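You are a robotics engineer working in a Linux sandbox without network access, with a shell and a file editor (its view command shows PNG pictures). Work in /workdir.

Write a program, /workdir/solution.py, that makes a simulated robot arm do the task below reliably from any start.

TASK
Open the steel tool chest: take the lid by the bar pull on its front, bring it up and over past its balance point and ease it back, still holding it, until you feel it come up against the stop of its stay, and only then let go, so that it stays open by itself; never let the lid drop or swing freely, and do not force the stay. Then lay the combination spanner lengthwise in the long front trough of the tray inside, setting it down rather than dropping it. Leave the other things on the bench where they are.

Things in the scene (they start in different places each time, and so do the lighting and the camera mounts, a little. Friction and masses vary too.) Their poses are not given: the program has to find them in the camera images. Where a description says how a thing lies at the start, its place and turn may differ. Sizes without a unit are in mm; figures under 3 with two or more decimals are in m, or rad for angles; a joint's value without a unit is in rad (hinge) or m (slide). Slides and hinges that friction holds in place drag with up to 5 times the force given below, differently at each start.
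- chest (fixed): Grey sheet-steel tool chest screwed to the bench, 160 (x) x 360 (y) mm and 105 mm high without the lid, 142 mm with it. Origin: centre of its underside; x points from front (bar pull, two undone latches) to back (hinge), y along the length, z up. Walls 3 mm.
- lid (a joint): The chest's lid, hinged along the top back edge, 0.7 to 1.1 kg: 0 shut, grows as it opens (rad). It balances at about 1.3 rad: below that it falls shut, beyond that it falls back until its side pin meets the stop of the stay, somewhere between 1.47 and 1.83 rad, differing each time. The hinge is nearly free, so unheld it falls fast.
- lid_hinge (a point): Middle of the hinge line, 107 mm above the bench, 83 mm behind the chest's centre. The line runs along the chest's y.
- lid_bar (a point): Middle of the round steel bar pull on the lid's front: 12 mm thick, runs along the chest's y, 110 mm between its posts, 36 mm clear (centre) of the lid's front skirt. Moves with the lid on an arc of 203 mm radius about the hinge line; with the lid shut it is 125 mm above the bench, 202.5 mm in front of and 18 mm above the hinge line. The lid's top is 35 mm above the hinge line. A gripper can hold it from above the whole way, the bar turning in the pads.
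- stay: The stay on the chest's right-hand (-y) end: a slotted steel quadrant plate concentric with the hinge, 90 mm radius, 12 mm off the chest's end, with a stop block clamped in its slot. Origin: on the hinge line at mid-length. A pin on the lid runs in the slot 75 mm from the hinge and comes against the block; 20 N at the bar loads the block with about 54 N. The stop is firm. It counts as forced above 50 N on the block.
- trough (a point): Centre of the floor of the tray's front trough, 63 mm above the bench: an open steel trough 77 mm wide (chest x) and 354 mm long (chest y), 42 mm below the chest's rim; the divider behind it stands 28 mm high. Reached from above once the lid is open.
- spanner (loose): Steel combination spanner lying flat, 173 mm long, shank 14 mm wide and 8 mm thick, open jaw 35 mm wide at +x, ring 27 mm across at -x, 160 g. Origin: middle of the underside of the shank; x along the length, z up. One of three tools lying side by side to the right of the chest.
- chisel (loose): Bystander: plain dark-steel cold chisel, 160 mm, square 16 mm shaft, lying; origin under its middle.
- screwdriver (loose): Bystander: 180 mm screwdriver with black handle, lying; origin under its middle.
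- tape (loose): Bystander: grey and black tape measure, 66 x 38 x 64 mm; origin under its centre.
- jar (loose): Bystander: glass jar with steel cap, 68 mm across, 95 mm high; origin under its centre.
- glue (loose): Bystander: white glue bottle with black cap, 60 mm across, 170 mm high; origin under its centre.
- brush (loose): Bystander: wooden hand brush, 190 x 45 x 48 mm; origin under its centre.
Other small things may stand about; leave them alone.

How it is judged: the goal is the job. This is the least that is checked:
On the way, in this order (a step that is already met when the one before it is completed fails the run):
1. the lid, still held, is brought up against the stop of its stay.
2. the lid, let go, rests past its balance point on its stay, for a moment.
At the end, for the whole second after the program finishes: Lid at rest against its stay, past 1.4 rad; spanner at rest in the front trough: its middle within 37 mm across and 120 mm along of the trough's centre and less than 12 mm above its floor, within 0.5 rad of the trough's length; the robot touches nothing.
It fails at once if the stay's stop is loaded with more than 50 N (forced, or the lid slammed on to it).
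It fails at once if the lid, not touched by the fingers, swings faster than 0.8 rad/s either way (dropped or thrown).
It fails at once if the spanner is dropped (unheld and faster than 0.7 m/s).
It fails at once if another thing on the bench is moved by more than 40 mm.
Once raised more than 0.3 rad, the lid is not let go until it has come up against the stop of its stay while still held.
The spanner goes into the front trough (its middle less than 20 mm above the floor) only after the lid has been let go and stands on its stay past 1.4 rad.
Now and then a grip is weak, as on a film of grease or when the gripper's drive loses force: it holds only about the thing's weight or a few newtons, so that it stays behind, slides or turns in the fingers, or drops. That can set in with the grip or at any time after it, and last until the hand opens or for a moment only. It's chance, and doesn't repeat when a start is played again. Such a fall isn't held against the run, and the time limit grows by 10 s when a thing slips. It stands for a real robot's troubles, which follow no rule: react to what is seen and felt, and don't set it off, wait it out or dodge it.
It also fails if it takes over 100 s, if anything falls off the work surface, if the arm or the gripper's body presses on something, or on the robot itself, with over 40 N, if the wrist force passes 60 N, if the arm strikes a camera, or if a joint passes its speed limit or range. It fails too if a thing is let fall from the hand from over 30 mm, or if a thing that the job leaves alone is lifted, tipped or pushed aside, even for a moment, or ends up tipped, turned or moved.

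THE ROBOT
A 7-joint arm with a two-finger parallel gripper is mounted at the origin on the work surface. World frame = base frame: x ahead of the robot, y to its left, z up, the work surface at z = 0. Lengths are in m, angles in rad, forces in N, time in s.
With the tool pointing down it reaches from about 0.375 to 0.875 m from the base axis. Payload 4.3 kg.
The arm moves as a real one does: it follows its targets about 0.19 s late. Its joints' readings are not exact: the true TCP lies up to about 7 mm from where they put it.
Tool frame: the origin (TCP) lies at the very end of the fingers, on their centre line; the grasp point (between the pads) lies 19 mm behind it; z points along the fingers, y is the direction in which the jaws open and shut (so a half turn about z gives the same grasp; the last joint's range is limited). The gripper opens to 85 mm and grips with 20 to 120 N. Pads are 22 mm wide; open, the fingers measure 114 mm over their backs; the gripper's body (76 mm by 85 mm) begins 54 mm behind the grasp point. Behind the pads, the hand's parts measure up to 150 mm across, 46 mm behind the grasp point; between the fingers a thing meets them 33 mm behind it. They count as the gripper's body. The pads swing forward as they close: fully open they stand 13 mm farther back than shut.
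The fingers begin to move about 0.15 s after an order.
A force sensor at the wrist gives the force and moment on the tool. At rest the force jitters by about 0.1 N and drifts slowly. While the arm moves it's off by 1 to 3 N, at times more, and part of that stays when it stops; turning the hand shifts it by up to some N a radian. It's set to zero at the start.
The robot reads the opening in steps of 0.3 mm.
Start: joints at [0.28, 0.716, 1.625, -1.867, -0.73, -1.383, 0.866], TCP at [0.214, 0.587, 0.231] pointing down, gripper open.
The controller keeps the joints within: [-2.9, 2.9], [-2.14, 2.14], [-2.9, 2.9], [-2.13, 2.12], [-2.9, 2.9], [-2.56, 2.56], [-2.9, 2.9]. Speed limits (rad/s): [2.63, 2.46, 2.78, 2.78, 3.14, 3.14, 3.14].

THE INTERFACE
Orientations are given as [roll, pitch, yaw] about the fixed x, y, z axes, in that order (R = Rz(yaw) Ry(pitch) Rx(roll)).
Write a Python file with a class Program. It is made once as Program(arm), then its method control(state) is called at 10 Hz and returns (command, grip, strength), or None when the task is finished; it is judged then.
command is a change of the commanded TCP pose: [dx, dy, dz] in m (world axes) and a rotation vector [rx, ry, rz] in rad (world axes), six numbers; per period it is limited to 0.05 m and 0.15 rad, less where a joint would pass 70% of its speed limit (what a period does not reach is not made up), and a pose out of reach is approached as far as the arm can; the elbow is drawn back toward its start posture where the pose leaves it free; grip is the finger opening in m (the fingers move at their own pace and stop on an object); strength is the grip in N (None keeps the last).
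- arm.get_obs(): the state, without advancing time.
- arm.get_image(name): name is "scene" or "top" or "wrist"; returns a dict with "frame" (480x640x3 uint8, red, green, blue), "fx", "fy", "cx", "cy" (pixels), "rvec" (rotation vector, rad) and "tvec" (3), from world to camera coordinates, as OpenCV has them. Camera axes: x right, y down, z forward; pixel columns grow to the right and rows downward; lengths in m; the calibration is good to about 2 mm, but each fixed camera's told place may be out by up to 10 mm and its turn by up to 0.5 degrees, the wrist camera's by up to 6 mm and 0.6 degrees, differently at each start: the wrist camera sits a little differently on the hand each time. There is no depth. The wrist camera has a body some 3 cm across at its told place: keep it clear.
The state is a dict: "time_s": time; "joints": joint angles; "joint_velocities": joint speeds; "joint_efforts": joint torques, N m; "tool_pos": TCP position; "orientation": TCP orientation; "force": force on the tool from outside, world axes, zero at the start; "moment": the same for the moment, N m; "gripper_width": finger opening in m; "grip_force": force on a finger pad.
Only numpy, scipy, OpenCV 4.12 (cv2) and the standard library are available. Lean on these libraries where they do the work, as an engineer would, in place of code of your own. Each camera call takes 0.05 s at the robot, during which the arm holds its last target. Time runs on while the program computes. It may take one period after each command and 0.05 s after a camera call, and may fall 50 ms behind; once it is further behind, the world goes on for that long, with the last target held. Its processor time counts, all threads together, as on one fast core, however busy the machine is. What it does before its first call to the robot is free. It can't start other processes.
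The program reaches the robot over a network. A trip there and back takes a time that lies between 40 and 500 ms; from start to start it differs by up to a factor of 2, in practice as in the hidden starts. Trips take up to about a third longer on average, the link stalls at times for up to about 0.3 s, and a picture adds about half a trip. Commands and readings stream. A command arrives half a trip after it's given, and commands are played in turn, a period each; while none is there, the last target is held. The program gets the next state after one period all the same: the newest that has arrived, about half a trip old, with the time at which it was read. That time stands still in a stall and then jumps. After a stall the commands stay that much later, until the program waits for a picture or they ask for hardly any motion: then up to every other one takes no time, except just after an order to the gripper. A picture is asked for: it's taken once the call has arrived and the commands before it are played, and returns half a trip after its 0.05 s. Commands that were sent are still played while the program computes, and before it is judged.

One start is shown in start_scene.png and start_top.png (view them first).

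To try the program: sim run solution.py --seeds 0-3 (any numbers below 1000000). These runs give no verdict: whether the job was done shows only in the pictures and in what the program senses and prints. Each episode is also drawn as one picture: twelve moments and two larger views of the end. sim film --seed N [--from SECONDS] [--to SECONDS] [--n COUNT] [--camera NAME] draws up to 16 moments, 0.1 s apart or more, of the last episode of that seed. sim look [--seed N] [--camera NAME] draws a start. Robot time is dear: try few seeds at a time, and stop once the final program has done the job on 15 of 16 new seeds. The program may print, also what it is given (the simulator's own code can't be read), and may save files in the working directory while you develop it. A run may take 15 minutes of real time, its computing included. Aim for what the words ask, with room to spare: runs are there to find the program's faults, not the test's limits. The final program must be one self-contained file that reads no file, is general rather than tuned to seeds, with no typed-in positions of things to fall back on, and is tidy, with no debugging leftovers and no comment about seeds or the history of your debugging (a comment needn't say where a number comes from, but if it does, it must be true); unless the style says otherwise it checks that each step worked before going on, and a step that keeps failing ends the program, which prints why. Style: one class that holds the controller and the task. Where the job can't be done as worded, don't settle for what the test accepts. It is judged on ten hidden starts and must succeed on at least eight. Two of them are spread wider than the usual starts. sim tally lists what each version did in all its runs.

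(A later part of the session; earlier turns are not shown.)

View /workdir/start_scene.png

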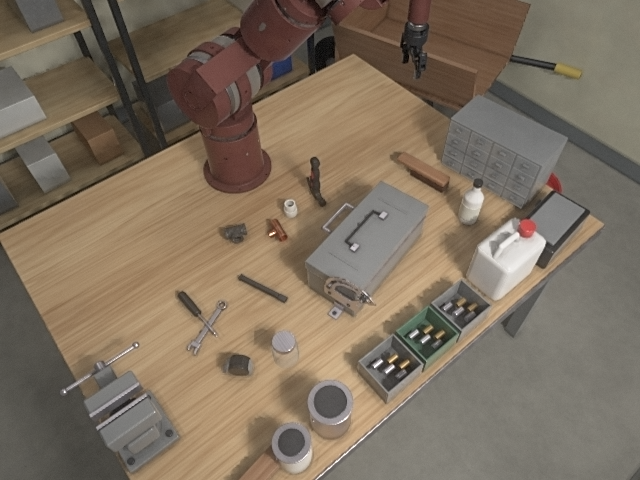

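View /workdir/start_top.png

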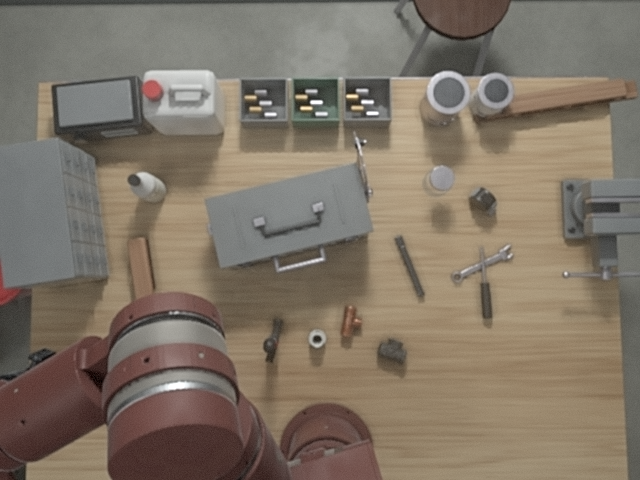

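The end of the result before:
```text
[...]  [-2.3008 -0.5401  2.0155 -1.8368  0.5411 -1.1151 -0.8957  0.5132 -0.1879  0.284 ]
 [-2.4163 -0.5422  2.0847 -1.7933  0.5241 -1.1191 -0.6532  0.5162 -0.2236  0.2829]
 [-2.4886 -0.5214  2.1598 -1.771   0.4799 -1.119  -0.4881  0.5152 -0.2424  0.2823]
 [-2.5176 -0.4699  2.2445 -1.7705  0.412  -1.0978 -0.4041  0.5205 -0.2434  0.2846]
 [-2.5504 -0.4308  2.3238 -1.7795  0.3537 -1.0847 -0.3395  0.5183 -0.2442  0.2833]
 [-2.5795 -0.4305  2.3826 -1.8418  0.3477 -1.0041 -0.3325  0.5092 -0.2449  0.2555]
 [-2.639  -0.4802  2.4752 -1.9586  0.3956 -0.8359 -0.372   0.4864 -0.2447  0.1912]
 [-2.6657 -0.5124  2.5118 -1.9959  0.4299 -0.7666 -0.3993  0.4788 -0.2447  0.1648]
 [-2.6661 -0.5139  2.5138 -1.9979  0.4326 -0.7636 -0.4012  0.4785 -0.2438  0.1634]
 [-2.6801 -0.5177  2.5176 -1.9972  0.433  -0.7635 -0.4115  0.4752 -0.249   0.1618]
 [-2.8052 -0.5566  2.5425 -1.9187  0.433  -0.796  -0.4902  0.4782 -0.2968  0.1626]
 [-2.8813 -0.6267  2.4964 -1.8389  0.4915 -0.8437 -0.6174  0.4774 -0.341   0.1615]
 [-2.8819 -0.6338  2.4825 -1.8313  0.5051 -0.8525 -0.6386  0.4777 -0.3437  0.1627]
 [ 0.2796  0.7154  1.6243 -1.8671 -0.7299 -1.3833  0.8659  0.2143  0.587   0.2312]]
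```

```bash
cd /workdir; cat > km.py <<'E'
import numpy as np, cv2
np.set_printoptions(suppress=True,precision=3,linewidth=150)
AX=np.array([[0,0,1],[0,1,0],[0,0,1],[0,-1,0],[0,0,1],[0,-1,0],[0,0,1.]])
D=np.array([[0,0,.1823],[0,.0553,.1823],[0,.0552,.2461],[0,-.045,.2461],[0,-.045,.1956],[0,-.0346,.1956],[0,-.0346,.1864],[0,0,.1864]])
LO=np.array([-2.9,-2.14,-2.9,-2.13,-2.9,-2.56,-2.9]);HI=-LO; VM=np.array([2.63,2.46,2.78,2.78,3.14,3.14,3.14])
Q0=np.array([0.28,0.716,1.625,-1.867,-0.73,-1.383,0.866])
rv=lambda v:cv2.Rodrigues(np.array(v,float))[0]
def fk(q):
    R=np.eye(3);p=D[0].copy();o=[];z=[]
    for i in range(7):
        o.append(p);z.append(R@AX[i]);R=R@rv(AX[i]*q[i]);p=p+R@D[i+1]
    o=np.array(o);z=np.array(z)
    return p,R@np.diag([-1,-1,1.]),np.r_[np.cross(z,p-o).T,z.T],o
def down(y): return rv([0,0,y])@np.diag([1,-1,-1.])
def lg(R):
    v=np.array([R[2,1]-R[1,2],R[0,2]-R[2,0],R[1,0]-R[0,1]])/2; s=np.linalg.norm(v)
    return v if s<1e-9 else v/s*np.arctan2(s,(np.trace(R)-1)/2)
E
cat > k2.py <<'E'
from km import *
import pickle,glob
for f in glob.glob('data/p1*'):
    L=pickle.load(open(f,'rb'))[0];Q=np.array([s['joints'] for s in L])
    prev=None
    for i in range(0,len(Q)-3,3):
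        q=(Q[i]+Q[i+3])/2;dq=Q[i+3]-Q[i];p,R,J,o=fk(q);n=np.linalg.svd(J)[2][-1]
        n*=np.sign(n[0]) if prev is None else np.sign(n@prev);prev=n
        print(i,'null %.3f pull %.2f |dq| %.3f'%(n@dq,n@(Q0-q),np.linalg.norm(dq)),n,q,o[3])
E
python3 k2.py
```

```text
0 null 0.000 pull -0.00 |dq| 0.001 [ 0.192 -0.42  -0.596  0.076  0.332  0.422 -0.37 ] [ 0.279  0.715  1.624 -1.867 -0.73  -1.383  0.866] [0.312 0.207 0.707]
3 null -0.001 pull -0.00 |dq| 0.070 [ 0.187 -0.424 -0.594  0.074  0.331  0.421 -0.375] [ 0.256  0.703  1.639 -1.875 -0.716 -1.383  0.856] [0.312 0.199 0.711]
6 null 0.001 pull -0.00 |dq| 0.174 [ 0.168 -0.439 -0.581  0.069  0.329  0.417 -0.394] [ 0.174  0.663  1.69  -1.902 -0.671 -1.383  0.822] [0.313 0.173 0.725]
9 null 0.006 pull -0.02 |dq| 0.250 [ 0.12  -0.469 -0.547  0.06   0.334  0.412 -0.426] [ 0.027  0.6    1.785 -1.936 -0.598 -1.383  0.759] [0.311 0.129 0.746]
12 null 0.004 pull -0.08 |dq| 0.201 [ 0.044 -0.506 -0.489  0.051  0.347  0.413 -0.458] [-0.132  0.546  1.893 -1.959 -0.527 -1.393  0.691] [0.306 0.085 0.763]
15 null 0.000 pull -0.14 |dq| 0.074 [-0.018 -0.529 -0.439  0.046  0.356  0.416 -0.475] [-0.232  0.521  1.963 -1.966 -0.488 -1.409  0.65 ] [0.303 0.06  0.771]
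18 null -0.000 pull -0.16 |dq| 0.010 [-0.039 -0.536 -0.421  0.045  0.357  0.417 -0.479] [-0.26   0.517  1.986 -1.966 -0.476 -1.418  0.637] [0.303 0.052 0.772]
21 null -0.000 pull -0.16 |dq| 0.003 [-0.042 -0.537 -0.419  0.044  0.357  0.417 -0.48 ] [-0.263  0.517  1.989 -1.966 -0.474 -1.42   0.635] [0.303 0.052 0.772]
24 null 0.000 pull -0.16 |dq| 0.005 [-0.044 -0.538 -0.418  0.044  0.357  0.418 -0.48 ] [-0.266  0.517  1.99  -1.967 -0.474 -1.42   0.633] [0.303 0.051 0.772]
27 null 0.001 pull -0.18 |dq| 0.089 [-0.067 -0.546 -0.394  0.042  0.356  0.425 -0.482] [-0.298  0.519  2.016 -1.982 -0.471 -1.421  0.615] [0.305 0.042 0.772]
30 null 0.009 pull -0.27 |dq| 0.229 [-0.141 -0.568 -0.319  0.036  0.348  0.448 -0.482] [-0.406  0.537  2.1   -2.029 -0.463 -1.423  0.551] [0.315 0.01  0.768]
33 null 0.262 pull -0.53 |dq| 0.399 [-0.23  -0.581 -0.211  0.037  0.35   0.447 -0.492] [-0.604  0.526  2.205 -2.092 -0.414 -1.388  0.37 ] [ 0.307 -0.045  0.772]
36 null 0.797 pull -1.45 |dq| 0.838 [-0.432 -0.544  0.091  0.068  0.401  0.33  -0.484] [-0.968  0.335  2.333 -2.124 -0.253 -1.256 -0.01 ] [ 0.226 -0.078  0.819]
39 null 0.444 pull -2.25 |dq| 0.553 [-0.651 -0.337  0.544  0.103  0.284  0.13  -0.243] [-1.386  0.13   2.473 -2.127 -0.096 -1.131 -0.451] [ 0.16  -0.063  0.849]
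42 null 0.070 pull -2.34 |dq| 0.383 [-0.669 -0.249  0.643  0.102  0.209  0.072 -0.132] [-1.616  0.065  2.476 -2.123 -0.041 -1.084 -0.818] [ 0.143 -0.066  0.854]
45 null -0.011 pull -1.95 |dq| 0.367 [-0.656 -0.128  0.732  0.075  0.1    0.021  0.026] [-1.713 -0.01   2.364 -2.1    0.016 -1.053 -1.144] [ 0.137 -0.047  0.857]
48 null -0.013 pull -0.91 |dq| 0.206 [-0.559  0.072  0.771  0.03  -0.116 -0.018  0.272] [-1.8   -0.096  2.302 -2.064  0.086 -1.033 -1.377] [ 0.14  -0.019  0.858]
51 null -0.009 pull -0.45 |dq| 0.033 [-0.501  0.139  0.753  0.013 -0.199 -0.019  0.351] [-1.849 -0.134  2.295 -2.042  0.119 -1.024 -1.469] [ 0.144 -0.007  0.857]
54 null -0.003 pull -0.39 |dq| 0.006 [-0.492  0.147  0.749  0.01  -0.211 -0.018  0.361] [-1.854 -0.139  2.293 -2.035  0.124 -1.02  -1.484] [ 0.144 -0.006  0.857]
57 null -0.005 pull -0.30 |dq| 0.029 [-0.481  0.158  0.743  0.006 -0.227 -0.017  0.375] [-1.858 -0.147  2.292 -2.034  0.13  -1.011 -1.491] [ 0.145 -0.003  0.856]
60 null 0.001 pull -0.06 |dq| 0.107 [-0.446  0.185  0.721 -0.002 -0.272 -0.011  0.415] [-1.881 -0.176  2.307 -2.047  0.158 -0.975 -1.516] [0.15  0.008 0.855]
63 null -0.012 pull 0.38 |dq| 0.213 [-0.383  0.224  0.668 -0.016 -0.352  0.008  0.482] [-1.938 -0.248  2.354 -2.084  0.222 -0.895 -1.572] [0.165 0.033 0.85 ]
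66 null -0.176 pull 1.00 |dq| 0.226 [-0.296  0.262  0.588 -0.039 -0.436  0.054  0.551] [-1.98  -0.338  2.368 -2.115  0.332 -0.813 -1.68 ] [0.184 0.066 0.839]
69 null -0.130 pull 1.54 |dq| 0.139 [-0.216  0.296  0.519 -0.059 -0.485  0.104  0.589] [-1.978 -0.414  2.326 -2.123  0.438 -0.778 -1.793] [0.196 0.098 0.828]
72 null -0.012 pull 1.74 |dq| 0.014 [-0.184  0.31   0.493 -0.065 -0.499  0.125  0.598] [-1.972 -0.446  2.3   -2.124  0.48  -0.77  -1.84 ] [0.2   0.113 0.823]
75 null -0.004 pull 1.77 |dq| 0.021 [-0.179  0.314  0.49  -0.067 -0.5    0.127  0.6  ] [-1.964 -0.445  2.29  -2.125  0.482 -0.774 -1.841] [0.199 0.114 0.823]
78 null 0.002 pull 1.83 |dq| 0.163 [-0.163  0.333  0.487 -0.071 -0.497  0.119  0.599] [-1.926 -0.419  2.239 -2.109  0.451 -0.818 -1.821] [0.188 0.109 0.829]
81 null 0.002 pull 2.02 |dq| 0.233 [-0.113  0.379  0.466 -0.081 -0.497  0.099  0.602] [-1.84  -0.36   2.132 -2.066  0.385 -0.915 -1.782] [0.166 0.097 0.839]
84 null 0.004 pull 2.26 |dq| 0.096 [-0.041  0.422  0.42  -0.09  -0.507  0.082  0.609] [-1.767 -0.314  2.044 -2.024  0.335 -0.996 -1.752] [0.151 0.086 0.845]
87 null 0.001 pull 2.35 |dq| 0.008 [-0.012  0.437  0.399 -0.093 -0.512  0.076  0.611] [-1.745 -0.303  2.016 -2.009  0.319 -1.024 -1.742] [0.147 0.084 0.847]
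90 null 0.000 pull 2.36 |dq| 0.003 [-0.009  0.439  0.397 -0.094 -0.512  0.075  0.611] [-1.743 -0.302  2.013 -2.007  0.318 -1.027 -1.741] [0.146 0.084 0.847]
93 null 0.003 pull 2.37 |dq| 0.006 [-0.008  0.439  0.396 -0.094 -0.513  0.075  0.611] [-1.742 -0.301  2.012 -2.007  0.318 -1.027 -1.739] [0.146 0.083 0.847]
96 null -0.001 pull 2.38 |dq| 0.051 [-0.001  0.441  0.391 -0.094 -0.514  0.081  0.611] [-1.755 -0.309  2.007 -2.004  0.327 -1.029 -1.719] [0.148 0.085 0.846]
99 null -0.002 pull 2.41 |dq| 0.113 [ 0.013  0.445  0.381 -0.096 -0.517  0.098  0.608] [-1.798 -0.336  1.994 -1.994  0.357 -1.035 -1.665] [0.154 0.092 0.843]
102 null 0.002 pull 2.42 |dq| 0.154 [ 0.025  0.449  0.377 -0.096 -0.518  0.125  0.602] [-1.87  -0.38   1.978 -1.977  0.403 -1.047 -1.576] [0.165 0.1   0.837]
105 null 0.020 pull 2.38 |dq| 0.192 [ 0.028  0.45   0.384 -0.095 -0.517  0.154  0.592] [-1.963 -0.431  1.967 -1.951  0.455 -1.064 -1.454] [0.182 0.106 0.829]
108 null 0.043 pull 2.29 |dq| 0.190 [ 0.023  0.449  0.399 -0.093 -0.514  0.178  0.579] [-2.064 -0.477  1.963 -1.92   0.499 -1.083 -1.31 ] [0.202 0.106 0.821]
111 null 0.091 pull 2.12 |dq| 0.243 [ 0.005  0.443  0.423 -0.09  -0.51   0.193  0.565] [-2.171 -0.513  1.976 -1.884  0.528 -1.1   -1.134] [0.222 0.097 0.814]
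114 null 0.128 pull 1.87 |dq| 0.243 [-0.027  0.429  0.458 -0.084 -0.506  0.196  0.551] [-2.283 -0.536  2.011 -1.843  0.54  -1.113 -0.928] [0.24  0.079 0.809]
117 null 0.128 pull 1.58 |dq| 0.198 [-0.067  0.411  0.493 -0.078 -0.502  0.187  0.539] [-2.376 -0.542  2.059 -1.808  0.533 -1.118 -0.738] [0.25  0.057 0.807]
120 null 0.132 pull 1.27 |dq| 0.168 [-0.11   0.39   0.526 -0.07  -0.495  0.169  0.53 ] [-2.447 -0.535  2.114 -1.783  0.508 -1.119 -0.584] [0.253 0.037 0.808]
123 null 0.114 pull 0.95 |dq| 0.116 [-0.157  0.364  0.559 -0.06  -0.483  0.143  0.522] [-2.492 -0.512  2.174 -1.772  0.467 -1.113 -0.477] [0.249 0.018 0.812]
126 null 0.094 pull 0.63 |dq| 0.095 [-0.206  0.335  0.59  -0.049 -0.468  0.115  0.512] [-2.514 -0.479  2.232 -1.771  0.422 -1.101 -0.415] [0.239 0.003 0.818]
129 null 0.103 pull 0.30 |dq| 0.103 [-0.257  0.303  0.621 -0.036 -0.446  0.088  0.498] [-2.537 -0.446  2.292 -1.775  0.377 -1.09  -0.365] [ 0.229 -0.012  0.823]
132 null 0.040 pull 0.06 |dq| 0.071 [-0.293  0.277  0.637 -0.026 -0.432  0.071  0.489] [-2.559 -0.43   2.343 -1.797  0.351 -1.062 -0.336] [ 0.225 -0.022  0.825]
135 null 0.043 pull -0.01 |dq| 0.175 [-0.306  0.26   0.626 -0.023 -0.44   0.07   0.499] [-2.588 -0.44   2.395 -1.859  0.358 -0.978 -0.341] [ 0.23  -0.027  0.823]
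138 null 0.015 pull 0.04 |dq| 0.171 [-0.302  0.243  0.594 -0.026 -0.465  0.079  0.523] [-2.63  -0.472  2.462 -1.941  0.388 -0.86  -0.366] [ 0.244 -0.03   0.816]
141 null -0.005 pull 0.12 |dq| 0.056 [-0.29   0.234  0.565 -0.03  -0.488  0.09   0.543] [-2.659 -0.503  2.503 -1.987  0.419 -0.785 -0.391] [ 0.257 -0.031  0.809]
144 null -0.001 pull 0.16 |dq| 0.005 [-0.285  0.231  0.557 -0.032 -0.495  0.094  0.548] [-2.666 -0.513  2.513 -1.997  0.431 -0.765 -0.4  ] [ 0.261 -0.031  0.806]
147 null -0.000 pull 0.16 |dq| 0.002 [-0.285  0.231  0.556 -0.032 -0.495  0.094  0.548] [-2.666 -0.514  2.514 -1.998  0.433 -0.764 -0.401] [ 0.262 -0.03   0.806]
150 null -0.001 pull 0.16 |dq| 0.044 [-0.285  0.23   0.556 -0.031 -0.496  0.095  0.548] [-2.684 -0.519  2.518 -1.992  0.433 -0.765 -0.413] [ 0.263 -0.034  0.805]
153 null -0.006 pull 0.14 |dq| 0.149 [-0.288  0.227  0.561 -0.028 -0.5    0.095  0.54 ] [-2.753 -0.54   2.532 -1.953  0.433 -0.781 -0.457] [ 0.27  -0.049  0.8  ]
156 null -0.091 pull 0.21 |dq| 0.165 [-0.28   0.232  0.563 -0.028 -0.508  0.107  0.529] [-2.84  -0.584  2.529 -1.885  0.454 -0.815 -0.542] [ 0.282 -0.067  0.789]
159 null -0.060 pull 0.35 |dq| 0.068 [-0.262  0.246  0.558 -0.031 -0.517  0.125  0.525] [-2.879 -0.623  2.5   -1.842  0.489 -0.843 -0.614] [ 0.294 -0.073  0.78 ]
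162 null -0.005 pull 0.42 |dq| 0.006 [-0.254  0.253  0.556 -0.033 -0.519  0.133  0.524] [-2.882 -0.634  2.483 -1.832  0.504 -0.852 -0.637] [ 0.298 -0.072  0.778]
0 null 0.000 pull -0.00 |dq| 0.003 [ 0.192 -0.42  -0.596  0.076  0.332  0.422 -0.37 ] [ 0.279  0.715  1.625 -1.867 -0.73  -1.383  0.866] [0.312 0.207 0.707]
3 null -0.001 pull 0.00 |dq| 0.095 [ 0.185 -0.426 -0.592  0.074  0.33   0.421 -0.377] [ 0.247  0.698  1.645 -1.879 -0.712 -1.383  0.852] [0.312 0.196 0.713]
6 null 0.002 pull -0.00 |dq| 0.185 [ 0.162 -0.443 -0.577  0.068  0.328  0.416 -0.399] [ 0.152  0.652  1.704 -1.908 -0.66  -1.383  0.813] [0.313 0.166 0.729]
9 null 0.006 pull -0.03 |dq| 0.245 [ 0.11  -0.474 -0.54   0.058  0.335  0.412 -0.431] [ 0.003  0.591  1.801 -1.941 -0.586 -1.384  0.748] [0.31  0.122 0.749]
12 null 0.004 pull -0.09 |dq| 0.188 [ 0.033 -0.51  -0.481  0.05   0.349  0.413 -0.461] [-0.151  0.54   1.906 -1.96  -0.519 -1.396  0.683] [0.305 0.08  0.765]
15 null 0.000 pull -0.14 |dq| 0.060 [-0.024 -0.531 -0.434  0.046  0.356  0.416 -0.476] [-0.241  0.519  1.97  -1.966 -0.484 -1.412  0.646] [0.303 0.057 0.771]
18 null -0.001 pull -0.16 |dq| 0.004 [-0.041 -0.536 -0.42   0.045  0.357  0.417 -0.48 ] [-0.262  0.516  1.987 -1.966 -0.475 -1.419  0.635] [0.303 0.052 0.772]
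21 null -0.000 pull -0.16 |dq| 0.002 [-0.042 -0.537 -0.419  0.044  0.357  0.417 -0.48 ] [-0.264  0.516  1.989 -1.966 -0.474 -1.42   0.634] [0.303 0.052 0.772]
24 null -0.000 pull -0.16 |dq| 0.018 [-0.047 -0.539 -0.414  0.044  0.357  0.419 -0.481] [-0.271  0.516  1.994 -1.97  -0.473 -1.42   0.631] [0.303 0.05  0.772]
27 null 0.000 pull -0.20 |dq| 0.104 [-0.078 -0.55  -0.382  0.041  0.356  0.428 -0.484] [-0.311  0.518  2.029 -1.991 -0.467 -1.418  0.613] [0.305 0.039 0.772]
30 null 0.002 pull -0.25 |dq| 0.088 [-0.127 -0.565 -0.33   0.038  0.353  0.441 -0.486] [-0.376  0.524  2.083 -2.025 -0.458 -1.414  0.584] [0.309 0.02  0.771]
33 null 0.099 pull -0.39 |dq| 0.261 [-0.196 -0.578 -0.25   0.036  0.35   0.449 -0.49 ] [-0.49   0.529  2.165 -2.077 -0.432 -1.394  0.505] [ 0.311 -0.012  0.771]
36 null 0.730 pull -1.16 |dq| 0.765 [-0.402 -0.554  0.041  0.063  0.401  0.351 -0.492] [-0.789  0.359  2.315 -2.12  -0.279 -1.269  0.252] [ 0.244 -0.045  0.814]
39 null 0.661 pull -2.10 |dq| 0.681 [-0.669 -0.302  0.579  0.115  0.241  0.115 -0.204] [-1.245  0.134  2.599 -2.126 -0.091 -1.126 -0.049] [ 0.17  -0.036  0.849]
42 null 0.234 pull -2.39 |dq| 0.292 [-0.689 -0.207  0.663  0.137  0.119  0.048 -0.086] [-1.591  0.07   2.842 -2.126 -0.024 -1.084 -0.25 ] [ 0.153 -0.051  0.855]
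45 null 0.070 pull -2.51 |dq| 0.152 [-0.691 -0.197  0.669  0.141  0.099  0.04  -0.072] [-1.735  0.061  2.897 -2.127 -0.009 -1.079 -0.402] [ 0.145 -0.066  0.855]
48 null 0.034 pull -2.55 |dq| 0.078 [-0.69  -0.193  0.672  0.142  0.094  0.037 -0.067] [-1.796  0.057  2.9   -2.127 -0.005 -1.078 -0.5  ] [ 0.142 -0.072  0.855]
51 null 0.003 pull -2.56 |dq| 0.011 [-0.69  -0.191  0.674  0.141  0.091  0.035 -0.063] [-1.818  0.054  2.9   -2.127 -0.004 -1.077 -0.538] [ 0.14  -0.074  0.856]
54 null 0.001 pull -2.56 |dq| 0.002 [-0.69  -0.19   0.674  0.141  0.091  0.035 -0.063] [-1.821  0.053  2.9   -2.127 -0.004 -1.077 -0.543] [ 0.14  -0.074  0.856]
57 null 0.012 pull -2.55 |dq| 0.031 [-0.688 -0.184  0.679  0.141  0.083  0.031 -0.053] [-1.826  0.044  2.9   -2.127  0.001 -1.067 -0.551] [ 0.141 -0.07   0.856]
60 null 0.041 pull -2.42 |dq| 0.141 [-0.677 -0.145  0.707  0.137  0.033  0.006  0.012] [-1.851 -0.01   2.9   -2.127  0.023 -1.022 -0.588] [ 0.147 -0.048  0.857]
63 null 0.018 pull -2.09 |dq| 0.166 [-0.644 -0.073  0.735  0.123 -0.073 -0.028  0.136] [-1.89  -0.11   2.9   -2.127  0.064 -0.943 -0.652] [ 0.16  -0.008  0.855]
66 null -0.002 pull -1.76 |dq| 0.060 [-0.608 -0.024  0.735  0.107 -0.156 -0.041  0.226] [-1.916 -0.181  2.9   -2.127  0.097 -0.883 -0.699] [0.172 0.021 0.851]
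69 null -0.001 pull -1.67 |dq| 0.005 [-0.598 -0.013  0.732  0.103 -0.179 -0.042  0.248] [-1.922 -0.199  2.9   -2.127  0.107 -0.864 -0.714] [0.175 0.028 0.849]
72 null -0.000 pull -1.66 |dq| 0.003 [-0.597 -0.012  0.732  0.102 -0.181 -0.042  0.25 ] [-1.922 -0.2    2.899 -2.127  0.108 -0.863 -0.715] [0.175 0.029 0.849]
75 null 0.000 pull -1.68 |dq| 0.022 [-0.599 -0.013  0.733  0.103 -0.176 -0.042  0.246] [-1.922 -0.198  2.898 -2.124  0.108 -0.872 -0.714] [0.174 0.028 0.849]
78 null 0.001 pull -1.85 |dq| 0.134 [-0.617 -0.035  0.739  0.112 -0.133 -0.037  0.202] [-1.919 -0.166  2.89  -2.093  0.097 -0.933 -0.705] [0.169 0.014 0.852]
81 null -0.002 pull -2.11 |dq| 0.150 [-0.643 -0.075  0.737  0.124 -0.066 -0.025  0.13 ] [-1.911 -0.111  2.879 -2.03   0.076 -1.043 -0.69 ] [ 0.159 -0.011  0.855]
84 null -0.009 pull -2.25 |dq| 0.059 [-0.657 -0.099  0.73   0.13  -0.028 -0.016  0.087] [-1.902 -0.077  2.87  -1.98   0.062 -1.125 -0.68 ] [ 0.154 -0.026  0.856]
87 null -0.016 pull -2.27 |dq| 0.017 [-0.66  -0.105  0.728  0.13  -0.018 -0.013  0.077] [-1.891 -0.068  2.861 -1.966  0.058 -1.151 -0.678] [ 0.153 -0.028  0.857]
90 null -0.019 pull -2.26 |dq| 0.019 [-0.66  -0.106  0.728  0.129 -0.014 -0.012  0.075] [-1.879 -0.066  2.848 -1.966  0.058 -1.154 -0.678] [ 0.152 -0.028  0.857]
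93 null -0.007 pull -2.25 |dq| 0.009 [-0.661 -0.106  0.728  0.128 -0.011 -0.011  0.073] [-1.872 -0.064  2.837 -1.966  0.058 -1.154 -0.677] [ 0.152 -0.029  0.857]
96 null -0.010 pull -2.25 |dq| 0.045 [-0.661 -0.106  0.728  0.127 -0.006 -0.009  0.072] [-1.88  -0.061  2.818 -1.969  0.058 -1.154 -0.661] [ 0.151 -0.032  0.857]
99 null -0.001 pull -2.25 |dq| 0.083 [-0.66  -0.105  0.73   0.123 -0.    -0.008  0.072] [-1.912 -0.059  2.779 -1.973  0.061 -1.154 -0.624] [ 0.148 -0.039  0.857]
102 null -0.008 pull -2.19 |dq| 0.122 [-0.653 -0.089  0.738  0.114 -0.007 -0.008  0.091] [-1.97  -0.069  2.714 -1.969  0.074 -1.151 -0.574] [ 0.146 -0.045  0.857]
105 null -0.027 pull -1.96 |dq| 0.163 [-0.626 -0.038  0.756  0.095 -0.052 -0.014  0.155] [-2.043 -0.108  2.618 -1.943  0.106 -1.147 -0.532] [ 0.147 -0.041  0.856]
108 null -0.045 pull -1.40 |dq| 0.212 [-0.551  0.069  0.764  0.059 -0.163 -0.012  0.28 ] [-2.132 -0.186  2.505 -1.887  0.17  -1.146 -0.512] [ 0.159 -0.023  0.853]
111 null -0.025 pull -0.64 |dq| 0.241 [-0.43   0.188  0.728  0.018 -0.3    0.019  0.399] [-2.253 -0.295  2.418 -1.802  0.259 -1.159 -0.497] [ 0.184 -0.002  0.844]
114 null 0.016 pull -0.17 |dq| 0.227 [-0.341  0.247  0.69  -0.004 -0.382  0.059  0.444] [-2.397 -0.405  2.381 -1.7    0.342 -1.188 -0.455] [0.218 0.007 0.829]
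117 null 0.031 pull -0.01 |dq| 0.167 [-0.301  0.263  0.675 -0.011 -0.422  0.085  0.446] [-2.522 -0.484  2.379 -1.608  0.395 -1.218 -0.392] [0.247 0.001 0.815]
120 null 0.045 pull -0.02 |dq| 0.104 [-0.291  0.261  0.675 -0.01  -0.438  0.094  0.437] [-2.605 -0.529  2.396 -1.542  0.418 -1.242 -0.333] [ 0.264 -0.01   0.805]
123 null 0.028 pull -0.09 |dq| 0.035 [-0.295  0.252  0.68  -0.006 -0.44   0.093  0.43 ] [-2.644 -0.543  2.419 -1.512  0.421 -1.253 -0.297] [ 0.27  -0.017  0.801]
126 null 0.026 pull -0.16 |dq| 0.026 [-0.304  0.244  0.685 -0.002 -0.436  0.088  0.426] [-2.657 -0.541  2.437 -1.507  0.413 -1.254 -0.281] [ 0.27  -0.022  0.801]
129 null 0.023 pull -0.24 |dq| 0.023 [-0.313  0.236  0.689  0.001 -0.432  0.081  0.423] [-2.665 -0.535  2.453 -1.506  0.401 -1.253 -0.271] [ 0.268 -0.025  0.803]
132 null 0.015 pull -0.28 |dq| 0.073 [-0.32   0.23   0.687  0.002 -0.432  0.078  0.425] [-2.67  -0.532  2.469 -1.528  0.395 -1.225 -0.269] [ 0.267 -0.027  0.803]
135 null 0.017 pull -0.28 |dq| 0.165 [-0.326  0.226  0.67   0.001 -0.44   0.081  0.439] [-2.675 -0.537  2.495 -1.604  0.401 -1.139 -0.283] [ 0.27  -0.028  0.801]
138 null 0.014 pull -0.23 |dq| 0.157 [-0.325  0.221  0.642 -0.003 -0.458  0.088  0.464] [-2.688 -0.555  2.533 -1.702  0.42  -1.024 -0.308] [ 0.278 -0.029  0.796]
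141 null 0.007 pull -0.18 |dq| 0.033 [-0.321  0.217  0.623 -0.006 -0.472  0.093  0.48 ] [-2.701 -0.572  2.561 -1.753  0.434 -0.956 -0.323] [ 0.285 -0.029  0.792]
144 null 0.007 pull -0.18 |dq| 0.009 [-0.322  0.214  0.62  -0.006 -0.475  0.094  0.482] [-2.707 -0.575  2.571 -1.761  0.437 -0.943 -0.324] [ 0.287 -0.03   0.791]
147 null 0.013 pull -0.21 |dq| 0.013 [-0.325  0.211  0.621 -0.005 -0.474  0.092  0.481] [-2.71  -0.574  2.578 -1.762  0.433 -0.941 -0.319] [ 0.287 -0.032  0.791]
150 null 0.006 pull -0.23 |dq| 0.046 [-0.327  0.208  0.622 -0.003 -0.474  0.089  0.479] [-2.731 -0.575  2.586 -1.755  0.428 -0.943 -0.327] [ 0.287 -0.037  0.791]
153 null -0.018 pull -0.21 |dq| 0.134 [-0.323  0.208  0.623 -0.003 -0.48   0.09   0.474] [-2.79  -0.598  2.592 -1.717  0.428 -0.961 -0.373] [ 0.293 -0.051  0.785]
156 null -0.115 pull -0.05 |dq| 0.165 [-0.301  0.223  0.619 -0.008 -0.495  0.106  0.47 ] [-2.854 -0.646  2.564 -1.656  0.459 -0.998 -0.457] [ 0.307 -0.064  0.772]
159 null -0.045 pull 0.14 |dq| 0.050 [-0.278  0.24   0.613 -0.014 -0.505  0.126  0.467] [-2.879 -0.683  2.522 -1.621  0.499 -1.023 -0.522] [ 0.319 -0.067  0.763]
162 null -0.005 pull 0.19 |dq| 0.005 [-0.271  0.246  0.611 -0.015 -0.507  0.132  0.467] [-2.881 -0.69   2.509 -1.614  0.511 -1.03  -0.539] [ 0.321 -0.066  0.761]
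```

```bash
cd /workdir; cat >> km.py <<'E'
def step(q,p,R):
    q=q.copy();q_in=q.copy()
    _,_,J,_=fk(q);n=np.linalg.svd(J)[2][-1]
    m=np.min(HI-abs(q));q=q+n*np.clip(.11*n@(Q0-q),-.04,.04)*np.clip((m-.15)/.14,0,1)
    for it in range(12):
        pp,RR,J,_=fk(q);e=np.r_[p-pp,lg(R@RR.T)]
        if np.linalg.norm(e)<2e-5:break
        free=np.ones(7,bool)
        for k in range(3):
            Jf=J*free;dq=Jf.T@np.linalg.solve(Jf@Jf.T+1e-4*np.eye(6),e)
            bad=(abs(q+dq)>HI)&free&(abs(q)>=HI-1e-6)
            if not bad.any():break
            free&=~bad
        q=np.clip(q+dq,LO,HI)
    s=np.max(abs(q-q_in)/(VM*.07))
    return q_in+(q-q_in)/max(s,1),s
E
cat > k3.py <<'E'
from km import *
from scipy.optimize import least_squares
rng=np.random.default_rng(0)
for r,z in ((.37,.106),(.39,.106),(.42,.106),(.46,.106),(.5,.106),(.42,0),(.46,0),(.5,0),(.46,.063)):
    print('r',r,z);out=[]
    for q3 in np.arange(-2.8,2.9,.4):
      for k in range(12):
        def f(x):
            q=np.r_[x[:2],q3,x[2:]];p,R,_,_=fk(q);return np.r_[p-[r,0,z],R[:,2]-[0,0,-1],x[-1]]
        lo=np.delete(LO,2);hi=np.delete(HI,2);hi[2]=0;hi[4]=0
        s=least_squares(f,rng.uniform(lo,hi)*.6,bounds=(lo,hi),max_nfev=40)
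        if s.cost<1e-8: print('   ',np.r_[s.x[:2],q3,s.x[2:]]);break
E
python3 k3.py
```

```text
r 0.37 0.106
    [ 0.145  2.102 -2.4   -2.034  1.853 -2.49   0.   ]
    [ 0.454  1.887 -2.    -1.96   1.728 -2.076  0.   ]
    [ 0.673  1.533 -1.6   -1.92   1.525 -1.585  0.   ]
    [ 0.745  1.11  -1.2   -1.929  1.223 -1.093 -0.   ]
    [ 0.656  0.756 -0.8   -1.998  0.815 -0.743  0.   ]
    [ 0.436  0.519 -0.4   -2.123  0.37  -0.565 -0.   ]
r 0.39 0.106
    [ 0.166  2.093 -2.4   -1.981  1.904 -2.473  0.   ]
    [ 0.458  1.879 -2.    -1.908  1.748 -2.065 -0.   ]
    [ 0.664  1.535 -1.6   -1.869  1.528 -1.588 -0.   ]
    [ 0.729  1.127 -1.2   -1.879  1.218 -1.113  0.   ]
    [ 0.64   0.781 -0.8   -1.948  0.812 -0.77  -0.   ]
    [ 0.425  0.545 -0.4   -2.073  0.371 -0.591 -0.   ]
r 0.42 0.106
    [ 0.189  2.078 -2.4   -1.901  1.972 -2.445  0.   ]
    [ 0.459  1.867 -2.    -1.829  1.776 -2.048 -0.   ]
    [ 0.647  1.538 -1.6   -1.792  1.533 -1.592  0.   ]
    [ 2.434 -1.289 -1.2   -2.129 -1.132 -1.72   0.   ]
    [ 0.616  0.818 -0.8   -1.873  0.807 -0.811  0.   ]
    [ 0.408  0.584 -0.4   -1.996  0.372 -0.632 -0.   ]
r 0.46 0.106
    [ 0.208  2.055 -2.4   -1.795  2.047 -2.404  0.   ]
    [ 0.452  1.85  -2.    -1.723  1.808 -2.023 -0.   ]
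    [ 0.619  1.542 -1.6   -1.688  1.539 -1.596  0.   ]
    [ 0.668  1.184 -1.2   -1.7    1.205 -1.179  0.   ]
    [ 0.585  0.867 -0.8   -1.769  0.801 -0.865 -0.   ]
    [ 0.386  0.637 -0.4   -1.891  0.374 -0.688 -0.   ]
    [ 0.106  0.491 -0.    -2.037  0.    -0.614 -0.   ]
    [-2.462 -2.081  0.8   -2.037  1.826 -2.438  0.   ]
    [-2.229 -1.858  1.2   -2.092  1.651 -2.029  0.   ]
r 0.5 0.106
    [-2.854 -0.454 -2.8   -2.09  -0.25  -0.636  0.   ]
    [ 0.216  2.028 -2.4   -1.687  2.109 -2.358 -0.   ]
    [ 2.78  -0.697 -2.    -1.961 -0.765 -1.002  0.   ]
    [ 0.587  1.544 -1.6   -1.581  1.544 -1.6    0.   ]
    [ 0.629  1.215 -1.2   -1.594  1.199 -1.216  0.   ]
    [ 0.552  0.915 -0.8   -1.662  0.796 -0.92  -0.   ]
    [ 0.365  0.69  -0.4   -1.782  0.375 -0.745 -0.   ]
    [ 0.098  0.544 -0.    -1.928  0.    -0.669  0.   ]
    [-0.209  0.466  0.4   -2.072 -0.291 -0.657  0.   ]
    [-2.474 -2.064  0.8   -1.935  1.911 -2.407  0.   ]
    [-2.041 -1.002  2.    -2.058  1.184 -0.974  0.   ]
    [-2.125 -0.668  2.4   -2.104  0.755 -0.656  0.   ]
r 0.42 0
    [ 0.464  2.115 -2.    -1.872  2.034 -2.087 -0.   ]
    [ 0.633  1.802 -1.6   -1.827  1.788 -1.656  0.   ]
    [ 0.669  1.416 -1.2   -1.825  1.506 -1.175  0.   ]
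    [ 0.567  1.071 -0.8   -1.874  1.16  -0.757  0.   ]
    [ 0.375  0.83  -0.4   -1.985  0.696 -0.465 -0.   ]
r 0.46 0
    [ 2.762 -0.891 -2.    -2.128 -1.098 -0.918 -0.   ]
    [ 0.611  1.782 -1.6   -1.721  1.775 -1.63  -0.   ]
    [ 0.642  1.423 -1.2   -1.721  1.471 -1.185  0.   ]
    [ 0.549  1.098 -0.8   -1.773  1.104 -0.797  0.   ]
    [ 0.364  0.861 -0.4   -1.887  0.634 -0.522 -0.   ]
    [ 0.106  0.707 -0.    -2.075  0.    -0.36  -0.   ]
r 0.5 0
    [ 0.445  2.043 -2.    -1.655  2.052 -1.991 -0.   ]
    [ 2.565 -1.261 -1.6   -1.969 -1.294 -1.426  0.   ]
    [ 0.611  1.433 -1.2   -1.614  1.439 -1.198  0.   ]
    [ 0.526  1.127 -0.8   -1.668  1.057 -0.839 -0.   ]
    [ 0.35   0.896 -0.4   -1.784  0.586 -0.582  0.   ]
    [ 0.098  0.742 -0.    -1.964  0.    -0.436 -0.   ]
    [-2.252 -2.134  1.2   -2.03   1.981 -2.108 -0.   ]
    [-2.116 -1.797  1.6   -2.054  1.785 -1.65   0.   ]
    [-2.097 -1.347  2.    -2.061  1.565 -1.09  -0.   ]
    [-2.197 -0.986  2.4   -2.065  1.239 -0.638 -0.   ]
    [-2.364 -0.776  2.8   -2.103  0.697 -0.374 -0.   ]
r 0.46 0.063
    [ 0.453  1.943 -2.    -1.747  1.901 -2.032  0.   ]
    [ 0.614  1.639 -1.6   -1.708  1.634 -1.609  0.   ]
    [ 2.486 -1.475 -1.2   -2.054 -1.305 -1.849  0.   ]
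    [ 0.569  0.959 -0.8   -1.777  0.922 -0.829 -0.   ]
    [ 0.378  0.725 -0.4   -1.898  0.467 -0.611  0.   ]
    [ 0.106  0.574 -0.    -2.06   0.    -0.507 -0.   ]
```

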